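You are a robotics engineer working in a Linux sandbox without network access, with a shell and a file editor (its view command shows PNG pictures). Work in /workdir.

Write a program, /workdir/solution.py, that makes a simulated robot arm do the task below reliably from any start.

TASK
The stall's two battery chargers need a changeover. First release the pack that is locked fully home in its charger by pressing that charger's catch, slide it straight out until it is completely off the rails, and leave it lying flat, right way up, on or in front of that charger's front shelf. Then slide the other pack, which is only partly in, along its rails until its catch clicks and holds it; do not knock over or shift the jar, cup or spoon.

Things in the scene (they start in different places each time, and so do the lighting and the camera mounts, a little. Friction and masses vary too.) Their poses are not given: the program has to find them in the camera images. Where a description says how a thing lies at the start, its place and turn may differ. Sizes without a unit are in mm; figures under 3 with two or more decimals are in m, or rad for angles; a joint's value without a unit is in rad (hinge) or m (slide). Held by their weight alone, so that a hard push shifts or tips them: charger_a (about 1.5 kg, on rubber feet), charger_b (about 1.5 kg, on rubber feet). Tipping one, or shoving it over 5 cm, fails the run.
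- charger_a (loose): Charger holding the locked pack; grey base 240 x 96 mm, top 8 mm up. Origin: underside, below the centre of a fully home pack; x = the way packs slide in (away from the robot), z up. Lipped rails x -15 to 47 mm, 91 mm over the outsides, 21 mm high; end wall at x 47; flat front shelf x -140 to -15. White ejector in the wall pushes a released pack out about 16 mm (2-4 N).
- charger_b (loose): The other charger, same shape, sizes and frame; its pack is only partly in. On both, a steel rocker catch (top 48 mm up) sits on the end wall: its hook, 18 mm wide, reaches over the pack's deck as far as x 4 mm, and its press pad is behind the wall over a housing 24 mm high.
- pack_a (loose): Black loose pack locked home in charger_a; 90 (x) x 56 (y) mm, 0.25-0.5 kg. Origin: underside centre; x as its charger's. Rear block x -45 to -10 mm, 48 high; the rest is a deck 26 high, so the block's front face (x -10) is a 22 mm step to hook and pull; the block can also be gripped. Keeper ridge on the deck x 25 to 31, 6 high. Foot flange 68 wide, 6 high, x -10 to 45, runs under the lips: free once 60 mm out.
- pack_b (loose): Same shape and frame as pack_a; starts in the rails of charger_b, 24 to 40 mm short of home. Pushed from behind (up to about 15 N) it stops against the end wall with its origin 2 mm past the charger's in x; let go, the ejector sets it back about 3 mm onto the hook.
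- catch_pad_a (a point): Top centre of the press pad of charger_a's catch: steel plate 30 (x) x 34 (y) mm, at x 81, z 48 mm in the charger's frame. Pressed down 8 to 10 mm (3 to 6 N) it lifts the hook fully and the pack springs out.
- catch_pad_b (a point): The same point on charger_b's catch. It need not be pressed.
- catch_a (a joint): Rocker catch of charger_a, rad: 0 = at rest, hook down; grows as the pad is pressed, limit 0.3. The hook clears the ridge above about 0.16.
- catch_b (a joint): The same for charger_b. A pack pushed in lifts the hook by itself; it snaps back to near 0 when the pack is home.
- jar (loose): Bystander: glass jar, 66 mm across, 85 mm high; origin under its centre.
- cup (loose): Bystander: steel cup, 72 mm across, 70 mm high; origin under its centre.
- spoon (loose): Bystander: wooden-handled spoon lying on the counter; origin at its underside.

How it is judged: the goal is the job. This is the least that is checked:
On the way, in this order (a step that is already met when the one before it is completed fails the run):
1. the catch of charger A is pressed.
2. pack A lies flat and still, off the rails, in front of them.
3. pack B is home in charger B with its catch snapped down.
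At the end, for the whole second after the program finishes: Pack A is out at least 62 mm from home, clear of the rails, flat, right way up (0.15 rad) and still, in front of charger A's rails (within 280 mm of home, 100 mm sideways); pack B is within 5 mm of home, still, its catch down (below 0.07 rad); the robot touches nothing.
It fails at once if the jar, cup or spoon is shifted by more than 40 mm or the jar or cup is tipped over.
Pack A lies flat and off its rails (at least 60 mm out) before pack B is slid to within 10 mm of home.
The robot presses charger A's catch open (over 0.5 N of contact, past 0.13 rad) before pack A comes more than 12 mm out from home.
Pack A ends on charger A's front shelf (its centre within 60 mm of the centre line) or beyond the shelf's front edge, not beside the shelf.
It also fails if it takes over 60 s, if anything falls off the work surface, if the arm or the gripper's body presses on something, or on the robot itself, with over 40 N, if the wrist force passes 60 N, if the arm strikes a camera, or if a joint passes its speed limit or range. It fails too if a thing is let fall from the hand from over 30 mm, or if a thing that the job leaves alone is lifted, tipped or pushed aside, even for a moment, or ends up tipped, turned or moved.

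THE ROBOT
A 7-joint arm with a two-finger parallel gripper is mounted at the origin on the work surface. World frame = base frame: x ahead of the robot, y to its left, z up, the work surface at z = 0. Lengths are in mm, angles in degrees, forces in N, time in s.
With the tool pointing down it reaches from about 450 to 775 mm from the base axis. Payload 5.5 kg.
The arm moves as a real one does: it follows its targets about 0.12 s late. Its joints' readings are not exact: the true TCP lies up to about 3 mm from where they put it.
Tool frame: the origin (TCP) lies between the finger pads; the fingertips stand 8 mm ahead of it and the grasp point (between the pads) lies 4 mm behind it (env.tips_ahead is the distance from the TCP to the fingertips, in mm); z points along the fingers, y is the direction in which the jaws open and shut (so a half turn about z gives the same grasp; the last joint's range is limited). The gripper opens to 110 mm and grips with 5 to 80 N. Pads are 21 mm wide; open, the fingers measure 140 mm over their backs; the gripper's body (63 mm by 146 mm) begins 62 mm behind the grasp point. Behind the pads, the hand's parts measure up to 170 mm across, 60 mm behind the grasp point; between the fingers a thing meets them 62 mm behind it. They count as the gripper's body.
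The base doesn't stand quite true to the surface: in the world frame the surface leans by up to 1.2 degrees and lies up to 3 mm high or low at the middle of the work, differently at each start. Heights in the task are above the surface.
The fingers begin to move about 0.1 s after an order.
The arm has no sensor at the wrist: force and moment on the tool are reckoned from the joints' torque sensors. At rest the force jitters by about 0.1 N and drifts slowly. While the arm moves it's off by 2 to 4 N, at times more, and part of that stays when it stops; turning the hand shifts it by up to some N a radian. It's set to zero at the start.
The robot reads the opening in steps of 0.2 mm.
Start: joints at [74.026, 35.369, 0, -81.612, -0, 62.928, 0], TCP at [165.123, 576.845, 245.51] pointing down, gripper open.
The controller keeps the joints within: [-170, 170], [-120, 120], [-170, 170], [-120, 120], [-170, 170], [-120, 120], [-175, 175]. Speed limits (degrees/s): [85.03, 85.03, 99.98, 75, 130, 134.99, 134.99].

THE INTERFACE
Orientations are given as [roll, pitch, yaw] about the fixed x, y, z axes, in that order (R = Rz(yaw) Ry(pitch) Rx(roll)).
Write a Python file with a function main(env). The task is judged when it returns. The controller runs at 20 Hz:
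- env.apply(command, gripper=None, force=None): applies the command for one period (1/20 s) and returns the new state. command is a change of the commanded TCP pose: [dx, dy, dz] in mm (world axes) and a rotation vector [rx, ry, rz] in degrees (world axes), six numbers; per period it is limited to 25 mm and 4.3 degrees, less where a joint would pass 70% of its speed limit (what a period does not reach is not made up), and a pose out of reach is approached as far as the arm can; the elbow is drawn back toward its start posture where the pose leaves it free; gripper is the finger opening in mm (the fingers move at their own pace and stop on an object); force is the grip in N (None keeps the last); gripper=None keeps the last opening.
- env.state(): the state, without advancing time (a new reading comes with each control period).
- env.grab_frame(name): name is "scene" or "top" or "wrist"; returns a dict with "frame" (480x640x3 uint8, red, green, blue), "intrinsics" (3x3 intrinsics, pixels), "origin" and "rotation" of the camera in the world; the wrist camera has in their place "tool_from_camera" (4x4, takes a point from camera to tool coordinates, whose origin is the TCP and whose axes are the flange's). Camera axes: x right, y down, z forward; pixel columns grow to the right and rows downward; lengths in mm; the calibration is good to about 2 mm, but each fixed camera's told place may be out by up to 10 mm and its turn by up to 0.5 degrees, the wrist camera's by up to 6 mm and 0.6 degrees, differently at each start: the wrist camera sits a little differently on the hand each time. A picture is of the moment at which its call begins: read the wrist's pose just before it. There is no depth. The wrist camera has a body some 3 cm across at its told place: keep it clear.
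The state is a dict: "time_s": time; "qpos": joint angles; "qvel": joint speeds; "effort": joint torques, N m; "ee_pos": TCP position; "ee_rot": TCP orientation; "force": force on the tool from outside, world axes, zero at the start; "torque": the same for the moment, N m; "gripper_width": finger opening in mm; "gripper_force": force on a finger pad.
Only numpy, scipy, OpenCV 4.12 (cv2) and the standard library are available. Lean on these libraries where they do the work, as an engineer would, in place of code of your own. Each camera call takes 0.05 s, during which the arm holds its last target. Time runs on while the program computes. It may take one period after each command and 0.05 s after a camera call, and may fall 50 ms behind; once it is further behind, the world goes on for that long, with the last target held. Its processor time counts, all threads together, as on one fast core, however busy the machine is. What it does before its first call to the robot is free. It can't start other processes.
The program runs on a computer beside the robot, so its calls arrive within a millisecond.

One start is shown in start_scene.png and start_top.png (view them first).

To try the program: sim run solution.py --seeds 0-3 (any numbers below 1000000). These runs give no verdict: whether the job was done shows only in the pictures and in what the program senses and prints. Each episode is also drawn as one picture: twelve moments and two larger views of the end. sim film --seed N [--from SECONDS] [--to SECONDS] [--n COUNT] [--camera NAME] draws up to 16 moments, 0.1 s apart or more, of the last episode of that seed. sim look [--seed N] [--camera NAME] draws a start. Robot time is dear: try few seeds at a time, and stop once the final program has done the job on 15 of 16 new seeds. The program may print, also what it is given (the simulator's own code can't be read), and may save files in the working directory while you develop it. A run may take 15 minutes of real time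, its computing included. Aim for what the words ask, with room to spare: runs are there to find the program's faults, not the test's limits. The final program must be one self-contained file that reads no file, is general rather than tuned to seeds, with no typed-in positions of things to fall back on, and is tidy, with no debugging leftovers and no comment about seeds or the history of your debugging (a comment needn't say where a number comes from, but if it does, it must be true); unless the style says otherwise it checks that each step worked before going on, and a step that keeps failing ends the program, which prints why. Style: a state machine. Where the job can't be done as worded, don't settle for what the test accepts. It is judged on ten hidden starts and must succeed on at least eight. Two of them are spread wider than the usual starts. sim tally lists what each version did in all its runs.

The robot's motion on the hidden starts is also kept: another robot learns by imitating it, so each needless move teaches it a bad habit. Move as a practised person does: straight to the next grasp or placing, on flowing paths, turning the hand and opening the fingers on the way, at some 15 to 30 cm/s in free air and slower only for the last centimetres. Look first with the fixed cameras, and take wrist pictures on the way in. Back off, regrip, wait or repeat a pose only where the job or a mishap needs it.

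View /workdir/start_scene.png

View /workdir/start_top.png

```bash
cd /workdir; ls -la; sim --help; sim run --help; sim look --help; sim film --help; nproc; python3 -c "import cv2, scipy; print(cv2.__version__, scipy.__version__)"
```

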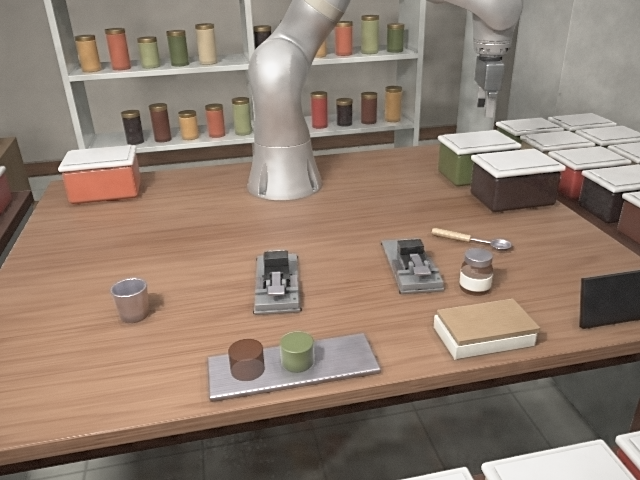

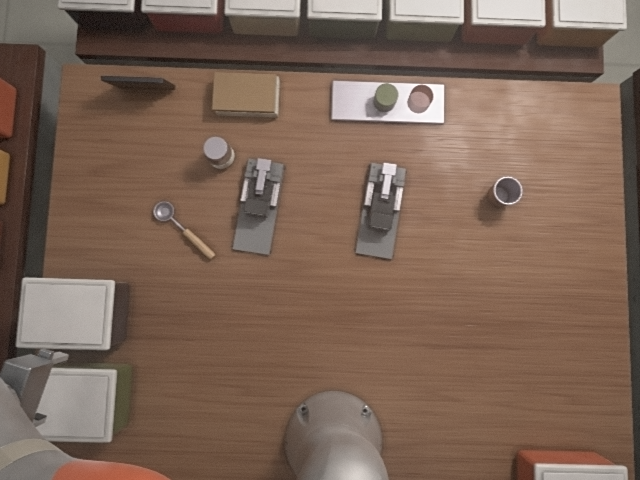

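```text
total 792
drwxr-xr-x  3 agent agent   4096 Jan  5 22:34 .
drwxr-xr-x 23 root  root    4096 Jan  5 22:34 ..
drwxr-xr-x  2 agent agent   4096 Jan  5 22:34 pics
-rw-r--r--  1 agent agent 401181 Jan  1  1970 start_scene.png
-rw-r--r--  1 agent agent 394802 Jan  1  1970 start_top.png
usage: sim [-h] {run,look,film,tally} ...

positional arguments:
  {run,look,film,tally}

options:
  -h, --help            show this help message and exit
usage: sim run [-h] [--seeds SEEDS] [--film] program

positional arguments:
  program

options:
  -h, --help     show this help message and exit
  --seeds SEEDS
  --film
usage: sim look [-h] [--seed SEED] [--camera CAMERA]

options:
  -h, --help       show this help message and exit
  --seed SEED
  --camera CAMERA
usage: sim film [-h] [--seed SEED] [--from START] [--to STOP] [--n N]
                [--camera CAMERA]

options:
  -h, --help       show this help message and exit
  --seed SEED
  --from START
  --to STOP
  --n N
  --camera CAMERA
4
4.12.0 1.16.1
```

```bash
cd /workdir; mkdir -p dev; cat > dev/cap.py <<'E'
import numpy as np, pickle, time, os
def main(env):
    d={n:env.grab_frame(n) for n in ("scene","top","wrist")}
    d['state']=env.state()
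    np.set_printoptions(precision=3,suppress=True)
    for n in ("scene","top","wrist"):
        print(n,{k:np.array(v) for k,v in d[n].items() if k!='frame'})
    print(d['state'], env.tips_ahead, [a for a in dir(env) if not a.startswith('_')])
    i=0
    while os.path.exists(f'/workdir/dev/cap{i}.pkl'): i+=1
    pickle.dump(d,open(f'/workdir/dev/cap{i}.pkl','wb'))
E
sim run dev/cap.py --seeds 0-1; ls dev pics; sim look --seed 2 --camera top; sim look --seed 2 --camera wrist
```

```text
seed 0: ran (1.45 s)
  peaks (forces smoothed over 0.04 s; joint_speed as a share of its limit): {'wrist_N': 0.03, 'joint_speed': 0.0}
  printed:
    scene {'intrinsics': array([[564.278,   0.   , 323.748],
           [  0.   , 564.278, 242.378],
           [  0.   ,   0.   ,   1.   ]]), 'origin': array([1663.345, -223.3  ,  692.68 ]), 'rotation': array([-117.624,   -1.054,   77.719])}
    top {'intrinsics': array([[471.71 ,   0.   , 326.198],
           [  0.   , 471.71 , 237.484],
           [  0.   ,   0.   ,   1.   ]]), 'origin': array([ 374.385,   17.064, 1197.215]), 'rotation': array([-173.317,    0.54 ,  -90.583])}
    wrist {'intrinsics': array([[445.744,   0.   , 316.001],
           [  0.   , 445.744, 243.778],
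           [  0.   ,   0.   ,   1.   ]]), 'tool_from_camera': array([[  -0.   ,    0.946,    0.323,  -83.875],
           [  -1.   ,   -0.   ,    0.001,   22.636],
           [   0.001,   -0.323,    0.946, -129.938],
           [   0.   ,    0.   ,    0.   ,    1.   ]])}
    {'time_s': 0.15, 'qpos': array([ 74.026,  35.369,  -0.   , -81.612,   0.   ,  62.928,  -0.   ]), 'qvel': array([ 0.011,  0.03 , -0.013,  0.021,  0.035, -0.015,  0.007]), 'effort': array([ -0.232, -60.572,  -0.645,  24.514,  -0.666,   0.056,  -0.028]), 'ee_pos': array([165.123, 576.841, 245.506]), 'ee_rot': array([ 180.   ,    0.091, -105.974]), 'force': array([-0.024,  0.08 , -0.076]), 'torque': array([ 0.002, -0.008, -0.003]), 'gripper_force': 0.0, 'gripper_width': 110.594} 8.0 ['Unreachable', 'apply', 'grab_frame', 'state', 'tips_ahead']
seed 1: ran (1.45 s)
  peaks (forces smoothed over 0.04 s; joint_speed as a share of its limit): {'wrist_N': 0.03, 'joint_speed': 0.0}
  printed:
    scene {'intrinsics': array([[564.278,   0.   , 323.748],
           [  0.   , 564.278, 242.378],
           [  0.   ,   0.   ,   1.   ]]), 'origin': array([1678.233, -235.114,  631.775]), 'rotation': array([-115.746,   -0.32 ,   76.604])}
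    top {'intrinsics': array([[471.71 ,   0.   , 326.198],
           [  0.   , 471.71 , 237.484],
           [  0.   ,   0.   ,   1.   ]]), 'origin': array([ 371.624,   43.805, 1214.669]), 'rotation': array([-173.694,    0.254,  -91.145])}
    wrist {'intrinsics': array([[445.744,   0.   , 316.001],
           [  0.   , 445.744, 243.778],
           [  0.   ,   0.   ,   1.   ]]), 'tool_from_camera': array([[  -0.   ,    0.946,    0.323,  -83.874],
           [  -1.   ,   -0.   ,    0.001,   22.633],
           [   0.001,   -0.323,    0.946, -129.937],
           [   0.   ,    0.   ,    0.   ,    1.   ]])}
    {'time_s': 0.15, 'qpos': array([ 74.026,  35.369,  -0.   , -81.612,  -0.   ,  62.928,  -0.   ]), 'qvel': array([-0.04 , -0.005, -0.014, -0.058, -0.017, -0.021, -0.002]), 'effort': array([ -1.019, -60.019,  -0.986,  24.791,  -0.696,   0.014,  -0.006]), 'ee_pos': array([165.125, 576.849, 245.513]), 'ee_rot': array([-180.   ,    0.092, -105.974]), 'force': array([ 0.061, -0.017,  0.029]), 'torque': array([-0.   , -0.004, -0.008]), 'gripper_force': 0.0, 'gripper_width': 110.594} 8.0 ['Unreachable', 'apply', 'grab_frame', 'state', 'tips_ahead']
2 run
dev:
cap.py
cap0.pkl
cap1.pkl

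pics:
picture: /workdir/pics/look_1.png
picture: /workdir/pics/look_2.png
```

```bash
cd /workdir; sim run dev/cap.py --seeds 2-11 | grep -E "^seed|run"; cat > dev/v.py <<'E'
import pickle,cv2,numpy as np
T=[];S=[]
for i in range(12):
    d=pickle.load(open(f'dev/cap{i}.pkl','rb'))
    T.append(d['top']['frame'][:,:,::-1]);S.append(d['scene']['frame'][:,:,::-1])
cv2.imwrite('dev/tops.png',np.vstack([np.hstack(T[i:i+3]) for i in range(0,12,3)]))
cv2.imwrite('dev/scenes.png',np.vstack([np.hstack(S[i:i+3]) for i in range(0,12,3)]))
a=cv2.imread('start_top.png')[140:280,210:430];b=cv2.imread('start_scene.png')[210:350,240:460]
cv2.imwrite('dev/z.png',cv2.resize(np.vstack([a,b]),None,fx=5,fy=5,interpolation=cv2.INTER_CUBIC))
E
python3 dev/v.py; ls dev pics
```

View /workdir/dev/tops.png

View /workdir/dev/scenes.png

View /workdir/dev/z.png

View /workdir/pics/look_2.png

```text
seed 2: ran (1.45 s)
seed 3: ran (1.45 s)
seed 4: ran (1.45 s)
seed 5: ran (1.45 s)
seed 6: ran (1.45 s)
seed 7: ran (1.45 s)
seed 8: ran (1.45 s)
seed 9: ran (1.45 s)
seed 10: ran (1.45 s)
seed 11: ran (1.45 s)
10 run
dev:
cap.py
cap0.pkl
cap1.pkl
cap10.pkl
cap11.pkl
cap2.pkl
cap3.pkl
cap4.pkl
cap5.pkl
cap6.pkl
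cap7.pkl
cap8.pkl
cap9.pkl
scenes.png
tops.png
v.py
z.png

pics:
look_1.png
look_2.png
```

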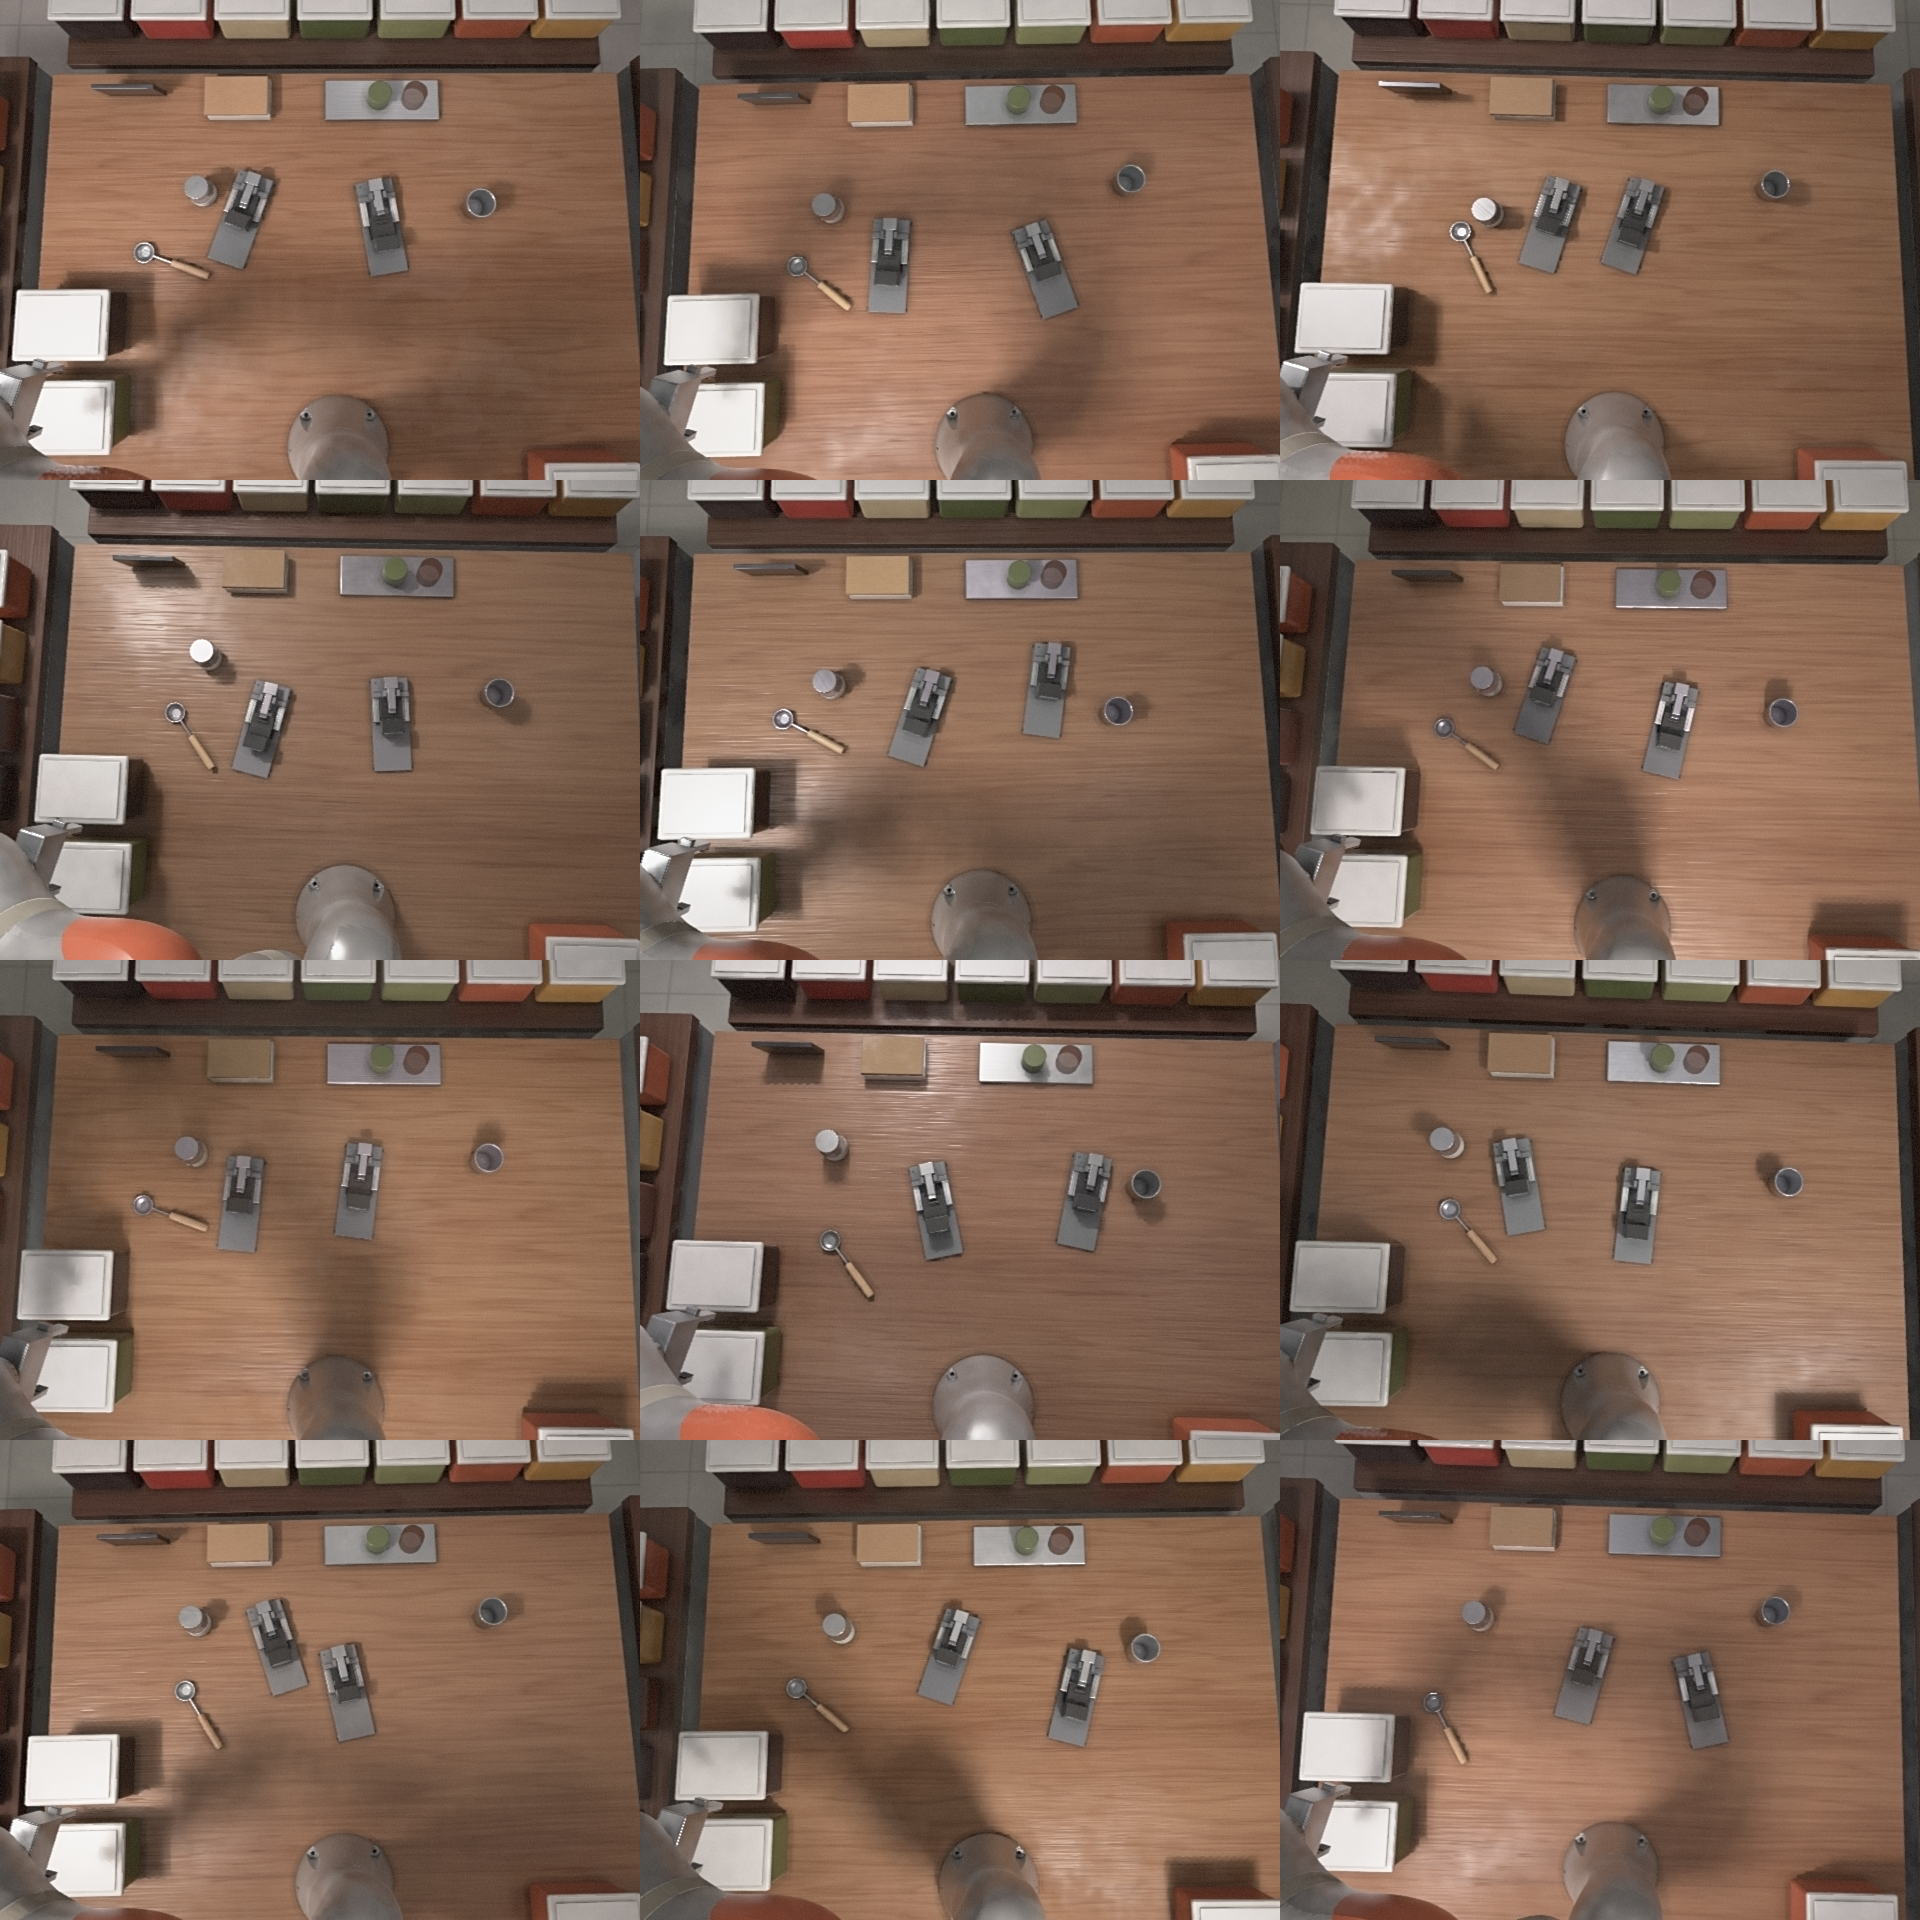

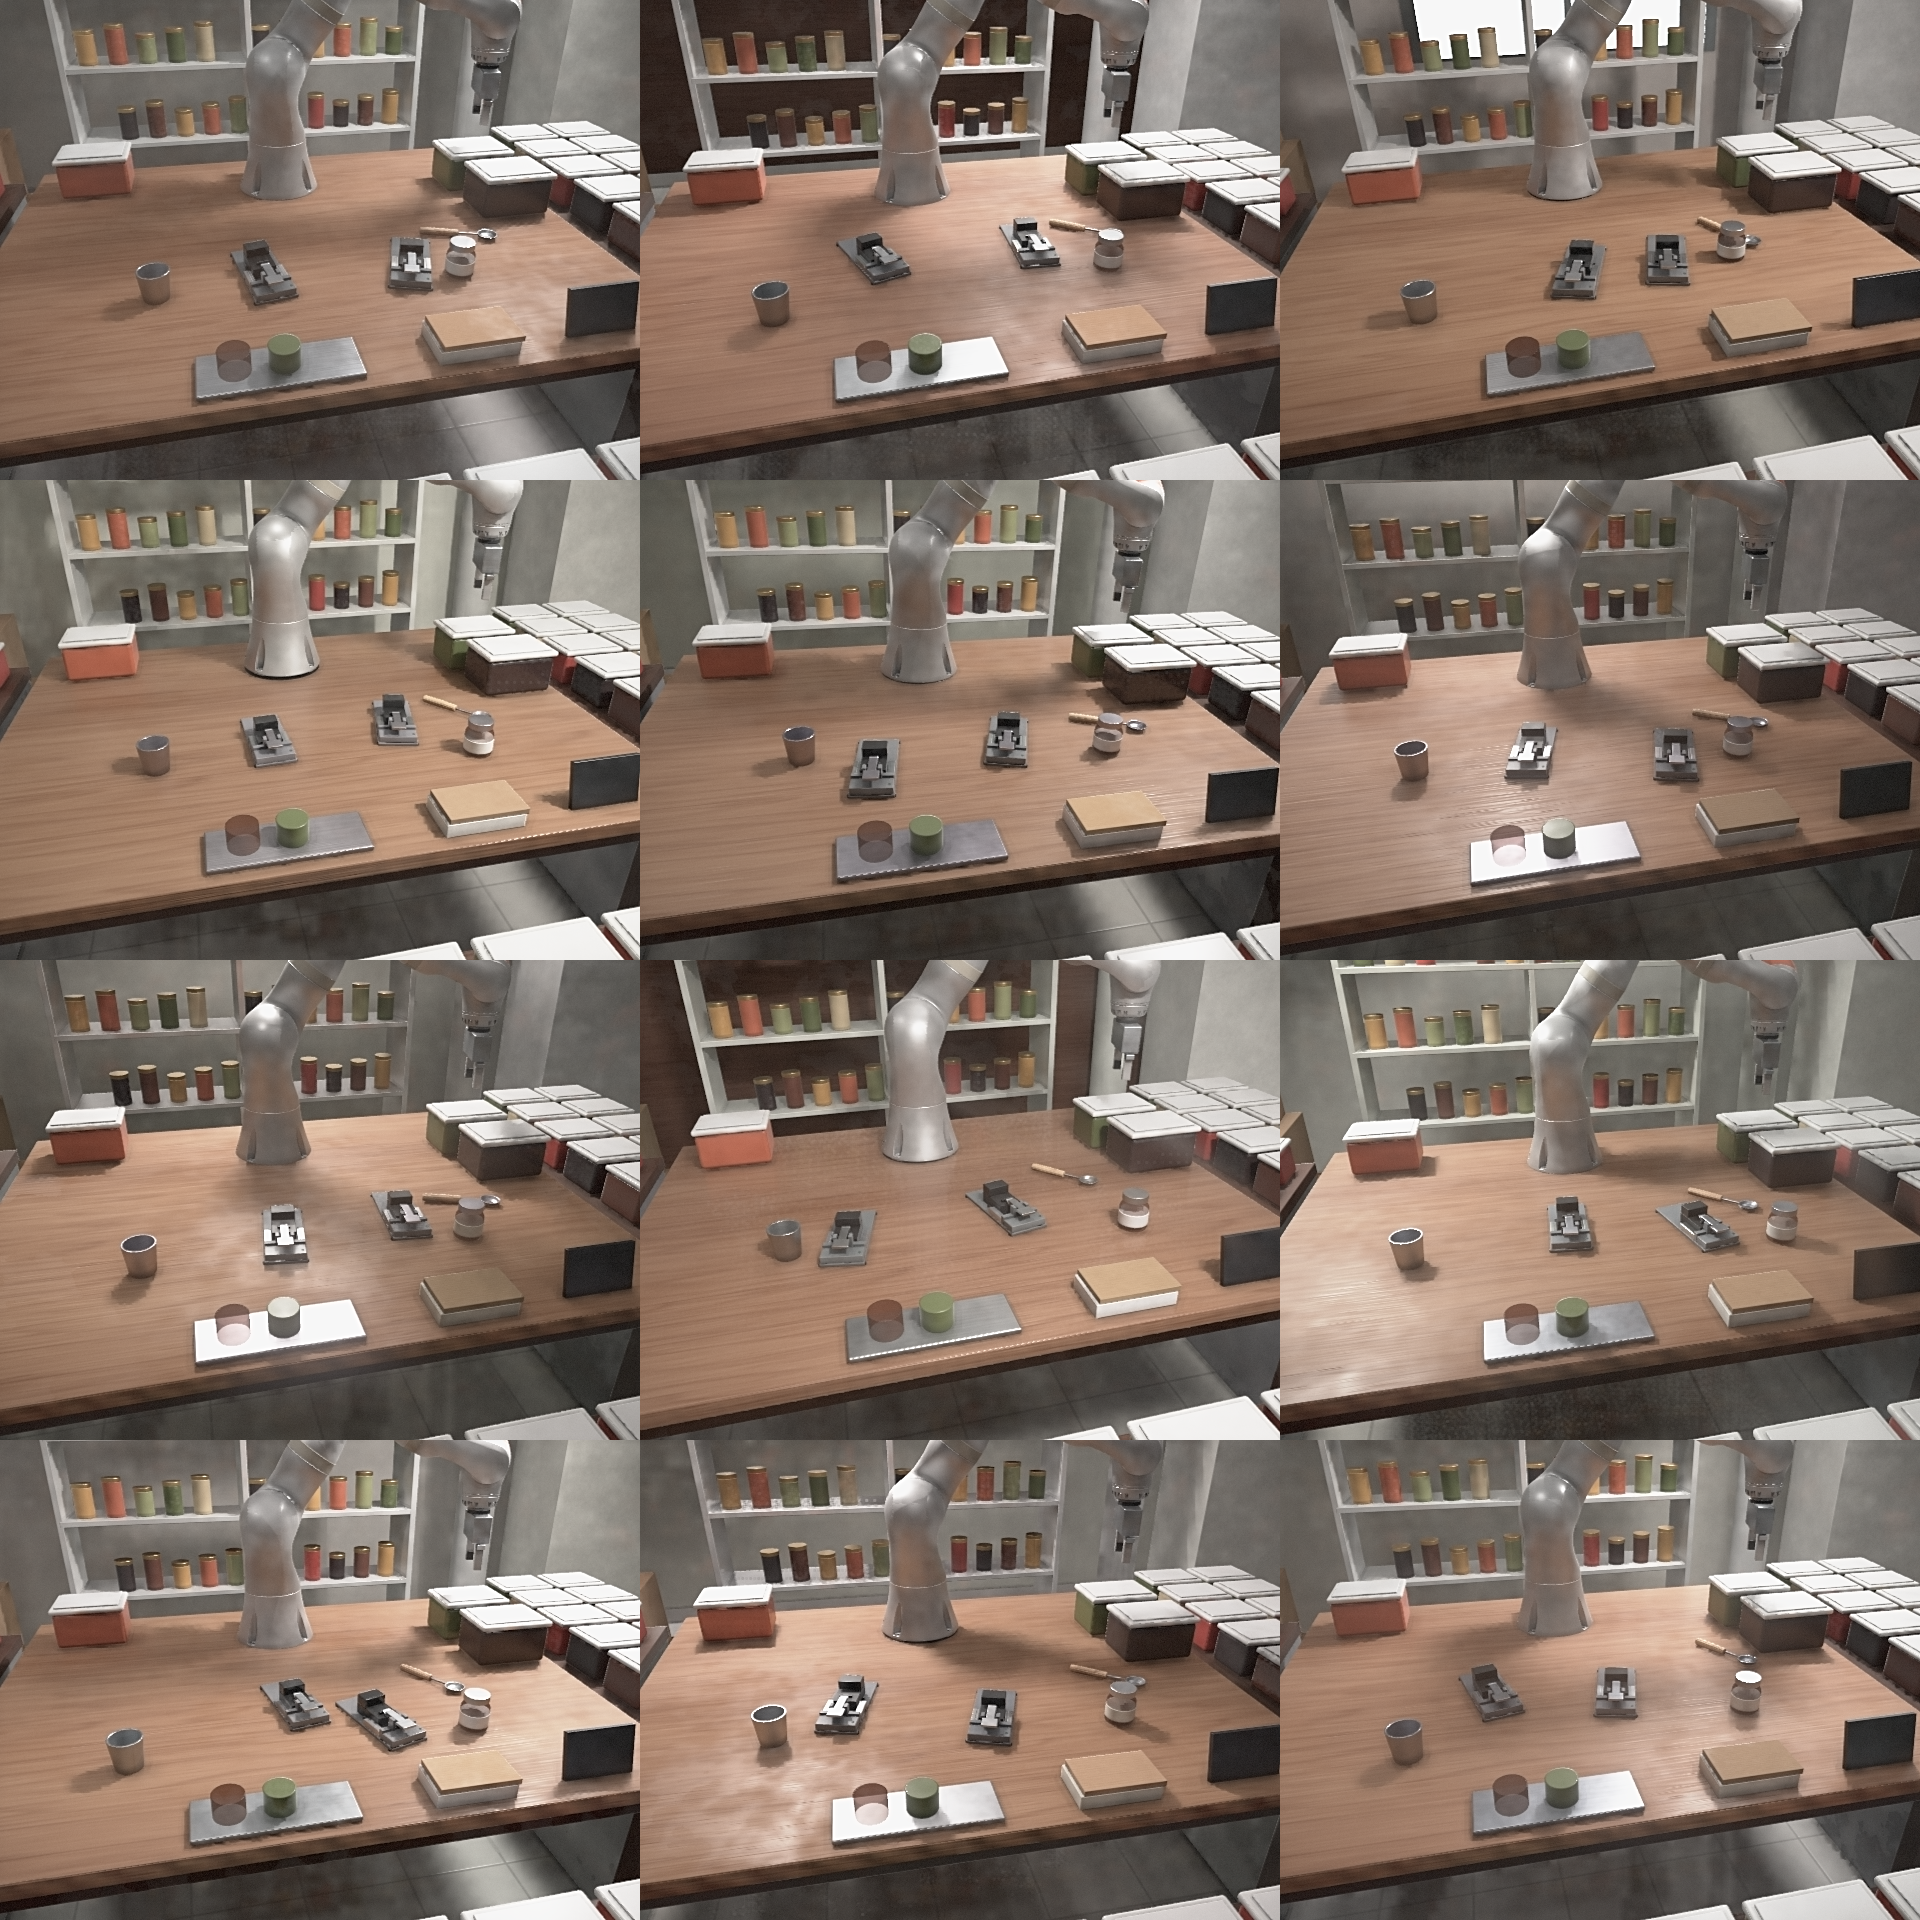

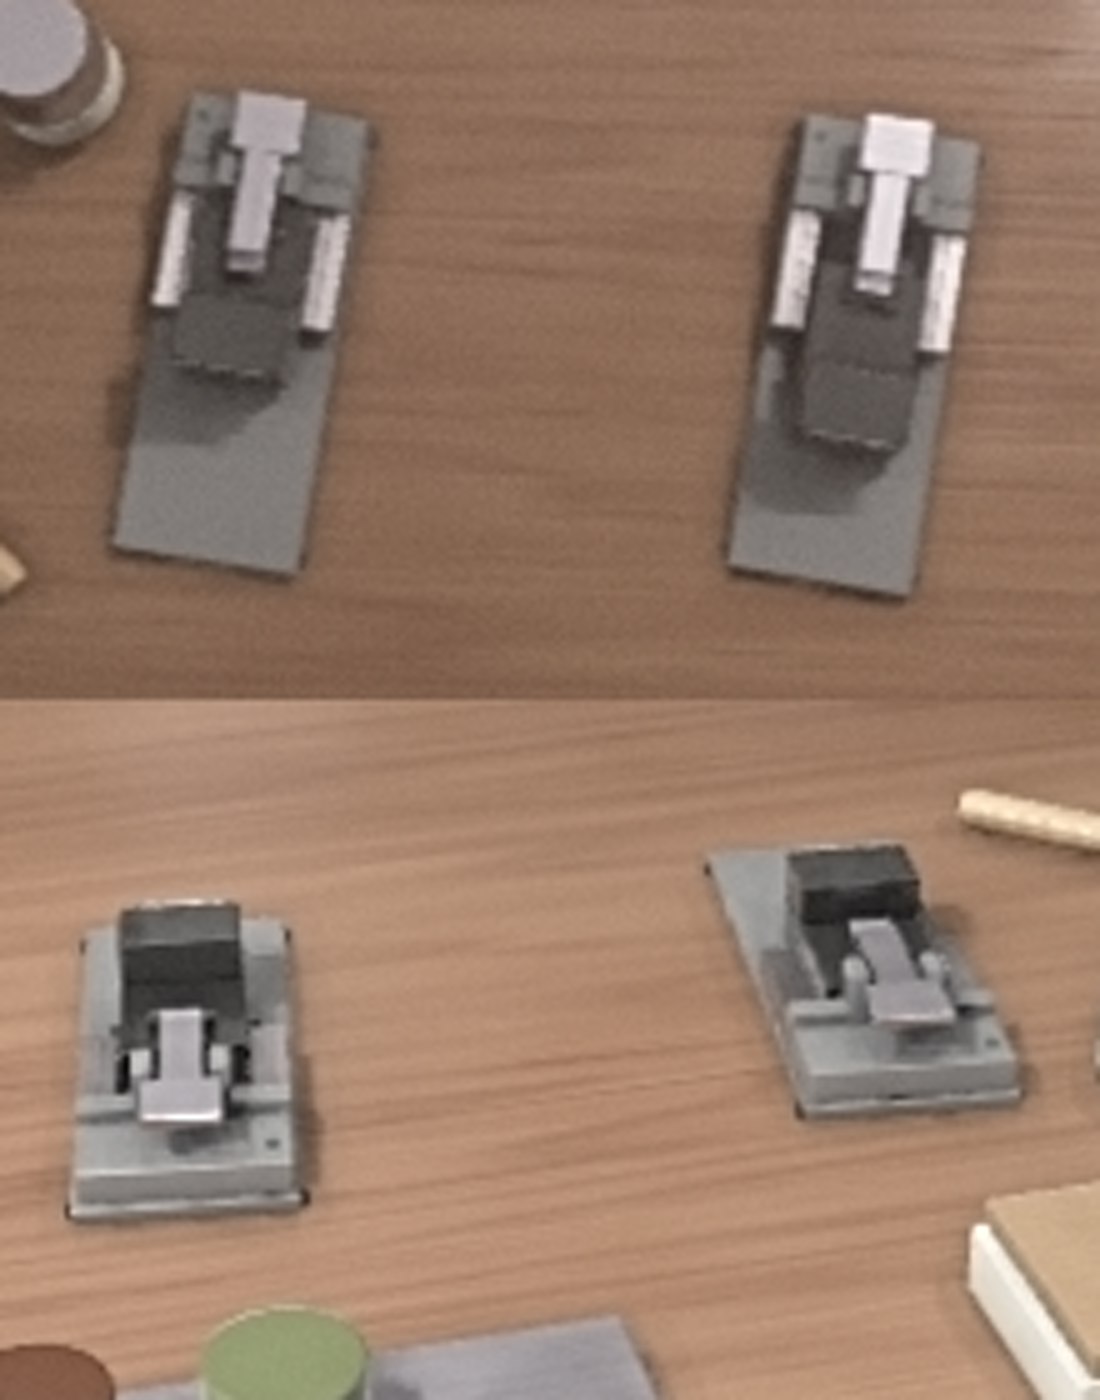

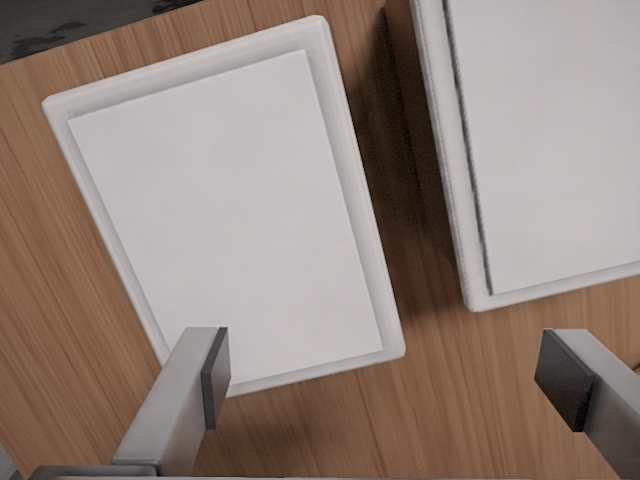

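```bash
cd /workdir; cat > dev/common.py <<'E'
import numpy as np, cv2
from scipy.spatial.transform import Rotation as Rot
def pose(p,rpy):
    T=np.eye(4);T[:3,:3]=Rot.from_euler('xyz',rpy,degrees=True).as_matrix();T[:3,3]=p;return T
def proj(K,T,P):
    c=(P-T[:3,3])@T[:3,:3]
    return c[...,:2]/c[...,2:]*K[0,0]+K[:2,2]
def coarse(shot):
    T=pose(shot['origin'],shot['rotation']);K=np.array(shot['intrinsics'])
    s=4.
    xs=np.arange(200,1000,s);ys=np.arange(-600,600,s)
    P=np.stack(list(np.meshgrid(xs,ys,indexing='ij'))+[np.full((len(xs),len(ys)),12.)],-1)
    uv=proj(K,T,P).astype(np.float32)
    im=cv2.remap(cv2.GaussianBlur(shot['frame'],(0,0),.7),uv,None,cv2.INTER_LINEAR).astype(np.float32)
    warm=(im[...,0]-im[...,2])/(im[...,0]+im[...,2]+10)
    grey=np.clip(2-2.5*warm/np.median(warm),0,1)
    u,v=np.meshgrid(*[np.arange(-38,39)*s]*2,indexing='ij')
    yaws=np.arange(-60,61,3.);sc=[]
    for a in np.radians(yaws):
        x=abs(u*np.cos(a)+v*np.sin(a));y=abs(-u*np.sin(a)+v*np.cos(a))
        i=(x<120)&(y<48);o=(x<136)&(y<64)&~i
        sc.append(cv2.filter2D(grey,-1,(i/i.sum()-o/o.sum()).astype(np.float32)))
    sc=np.array(sc);out=[]
    for _ in range(3):
        k,i,j=np.unravel_index(sc.argmax(),sc.shape);a=np.radians(yaws[k])
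        out.append((xs[i]+20*np.cos(a),ys[j]+20*np.sin(a),yaws[k],sc[k,i,j]))
        sc[:,np.hypot(P[...,0]-xs[i],P[...,1]-ys[j])<100]=-1
    return out
E
cat > dev/t1.py <<'E'
from common import *
import pickle,time
rows=[]
for i in range(12):
    d=pickle.load(open(f'cap{i}.pkl','rb'));t=time.process_time()
    c=coarse(d['top']);print(i,np.round(c,2).tolist(),time.process_time()-t)
    for x,y,a,_ in c[:2]:
        C=pose([x,y,0],[0,0,a]);u,v=np.meshgrid(np.arange(120,-160,-.6),np.arange(70,-70,-.6),indexing='ij')
        P=np.stack([u,v,u*0+50],-1)@C[:3,:3].T+C[:3,3]
        s=d['top'];rows.append(cv2.remap(s['frame'][...,::-1].copy(),proj(np.array(s['intrinsics']),pose(s['origin'],s['rotation']),P).astype('f4'),None,cv2.INTER_CUBIC))
cv2.imwrite('z.png',np.vstack([np.hstack(rows[i:i+8]) for i in (0,8,16)]))
E
cd dev; python3 t1.py
(cat common.py; cat <<'E'
import pickle,os
def main(env):
    rec=[{n:env.grab_frame(n) for n in('top','scene')}]
    def snap():
        s=env.state();f=env.grab_frame('wrist');rec.append((s,f))
    snap()
    c=sorted(coarse(rec[0]['top'])[:2],key=lambda c:-c[1])
    s=env.state();cur=[np.array(s['ee_pos']),Rot.from_euler('xyz',s['ee_rot'],degrees=True)]
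    def go(p,yaw,T,every=0):
        p0,R0=cur;R1=Rot.from_euler('xyz',[180,0,yaw+180],degrees=True);rv=(R1*R0.inv()).as_rotvec(degrees=True)
        n=int(T*20);u=np.linspace(0,1,n+1);u=u*u*(3-2*u)
        for k,du in enumerate(np.diff(u)):
            env.apply(np.r_[(p-p0)*du,rv*du],gripper=g[0])
            if every and k%every==every-1:snap()
        cur[:]=[p,R1]
        for _ in range(6):env.apply(np.zeros(6))
        snap();print(p,env.state()['ee_pos'])
    g=[0]
    L=lambda c,p:(pose([c[0],c[1],0],[0,0,c[2]])@np.r_[p,1])[:3]
    go(L(c[0],[40,0,200]),c[0][2],3.5,10)
    go(L(c[0],[81,0,85]),c[0][2],1,10)
    g[0]=80
    go(L(c[0],[-40,0,90]),c[0][2],1,10)
    g[0]=0
    go(L(c[1],[-20,0,130]),c[1][2],2,10)
    go(L(c[1],[-110,0,80]),c[1][2],1,10)
    i=0
    while os.path.exists(f'/workdir/dev/w{i}.pkl'): i+=1
    pickle.dump(rec,open(f'/workdir/dev/w{i}.pkl','wb'))
E
) > ex.py; cd ..; sim run dev/ex.py --seeds 0-1; cd dev; python3 -c "
import pickle,cv2,numpy as np
r=pickle.load(open('w0.pkl','rb'))[1:];print(len(r))
I=[r[i][1]['frame'][...,::-1] for i in (5,8,9,11,14,16,19,20,22)]
cv2.imwrite('w.png',np.vstack([np.hstack(I[i:i+3]) for i in (0,3,6)]))"
```

View /workdir/dev/z.png

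View /workdir/dev/w.png

```text
0 [[559.75, -108.87, 9.0, 0.9], [583.02, 237.82, -18.0, 0.87], [296.0, 584.0, 0.0, 0.46]] 0.251653664
1 [[459.97, 242.95, -3.0, 0.91], [439.02, -145.82, 18.0, 0.9], [276.0, 596.0, 0.0, 0.42]] 0.10286166900000004
2 [[571.02, -46.18, -18.0, 0.9], [571.32, 170.82, -15.0, 0.85], [340.0, 592.0, 0.0, 0.53]] 0.10348004900000007
3 [[499.97, -114.95, 3.0, 0.9], [479.56, 211.84, -12.0, 0.88], [284.0, 596.0, 0.0, 0.8]] 0.10221359799999985
4 [[587.75, -179.13, -9.0, 0.91], [523.02, 141.82, -18.0, 0.91], [292.0, 596.0, 0.0, 0.56]] 0.10025470999999997
5 [[499.32, -121.18, -15.0, 0.9], [591.02, 201.82, -18.0, 0.9], [284.0, 596.0, 0.0, 0.66]] 0.09981306599999984
6 [[515.97, 238.95, -3.0, 0.89], [551.89, -62.09, -6.0, 0.88], [276.0, 596.0, 0.0, 0.71]] 0.10082903700000001
7 [[527.56, -252.16, -12.0, 0.89], [491.56, 132.16, 12.0, 0.87], [284.0, 592.0, 0.0, 0.69]] 0.09884236499999988
8 [[483.89, -66.09, -6.0, 0.87], [551.56, 248.16, 12.0, 0.87], [284.0, 596.0, 0.0, 0.73]] 0.0997373989999999
9 [[503.56, -11.84, 12.0, 0.91], [627.32, 169.18, 15.0, 0.9], [300.0, 596.0, 0.0, 0.52]] 0.10029052600000021
10 [[471.32, -237.18, -15.0, 0.9], [579.02, 85.82, -18.0, 0.88], [272.0, 596.0, 0.0, 0.67]] 0.10004121600000015
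11 [[511.32, 74.82, -15.0, 0.9], [455.56, -215.84, 12.0, 0.9], [284.0, 584.0, 0.0, 0.54]] 0.10148611699999988
seed 0: ran (12.62 s, 0.07 s of it while the program computed)
  peaks (forces smoothed over 0.04 s; joint_speed as a share of its limit): {'wrist_N': 3.98, 'joint_speed': 0.42}
  printed:
    [621.06339098 225.45898034 200.        ] [621.06882515 225.45332133 200.00509433]
    [660.05670815 212.78928357  85.        ] [660.05421614 212.79111458  85.0046699 ]
    [544.97886967 250.18033989  90.        ] [544.98955739 250.18277448  90.00535147]
    [ 540. -112.  130.] [ 540.00812709 -111.99443729  130.00455404]
    [ 451.10804935 -126.07910185   80.        ] [ 451.11621825 -126.07987749   80.00751604]
seed 1: ran (12.62 s, 0.07 s of it while the program computed)
  peaks (forces smoothed over 0.04 s; joint_speed as a share of its limit): {'wrist_N': 4.25, 'joint_speed': 0.5}
  printed:
    [499.91777209 240.85984263 200.        ] [499.92364738 240.86340939 200.00696937]
    [540.86158301 238.71406842  85.        ] [540.86327067 238.72240525  85.00545541]
    [420.0274093  245.04671912  90.        ] [420.03984805 245.04769972  90.00827075]
    [ 420. -152.  130.] [ 419.9971444  -152.00170259  130.00465874]
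    [ 334.40491353 -179.81152949   80.        ] [ 357.54683226 -191.2083309    80.44208597]
seed 0 drawn, picture: /workdir/pics/film_14_0.png
seed 1 drawn, picture: /workdir/pics/film_14_1.png
2 run
23
```

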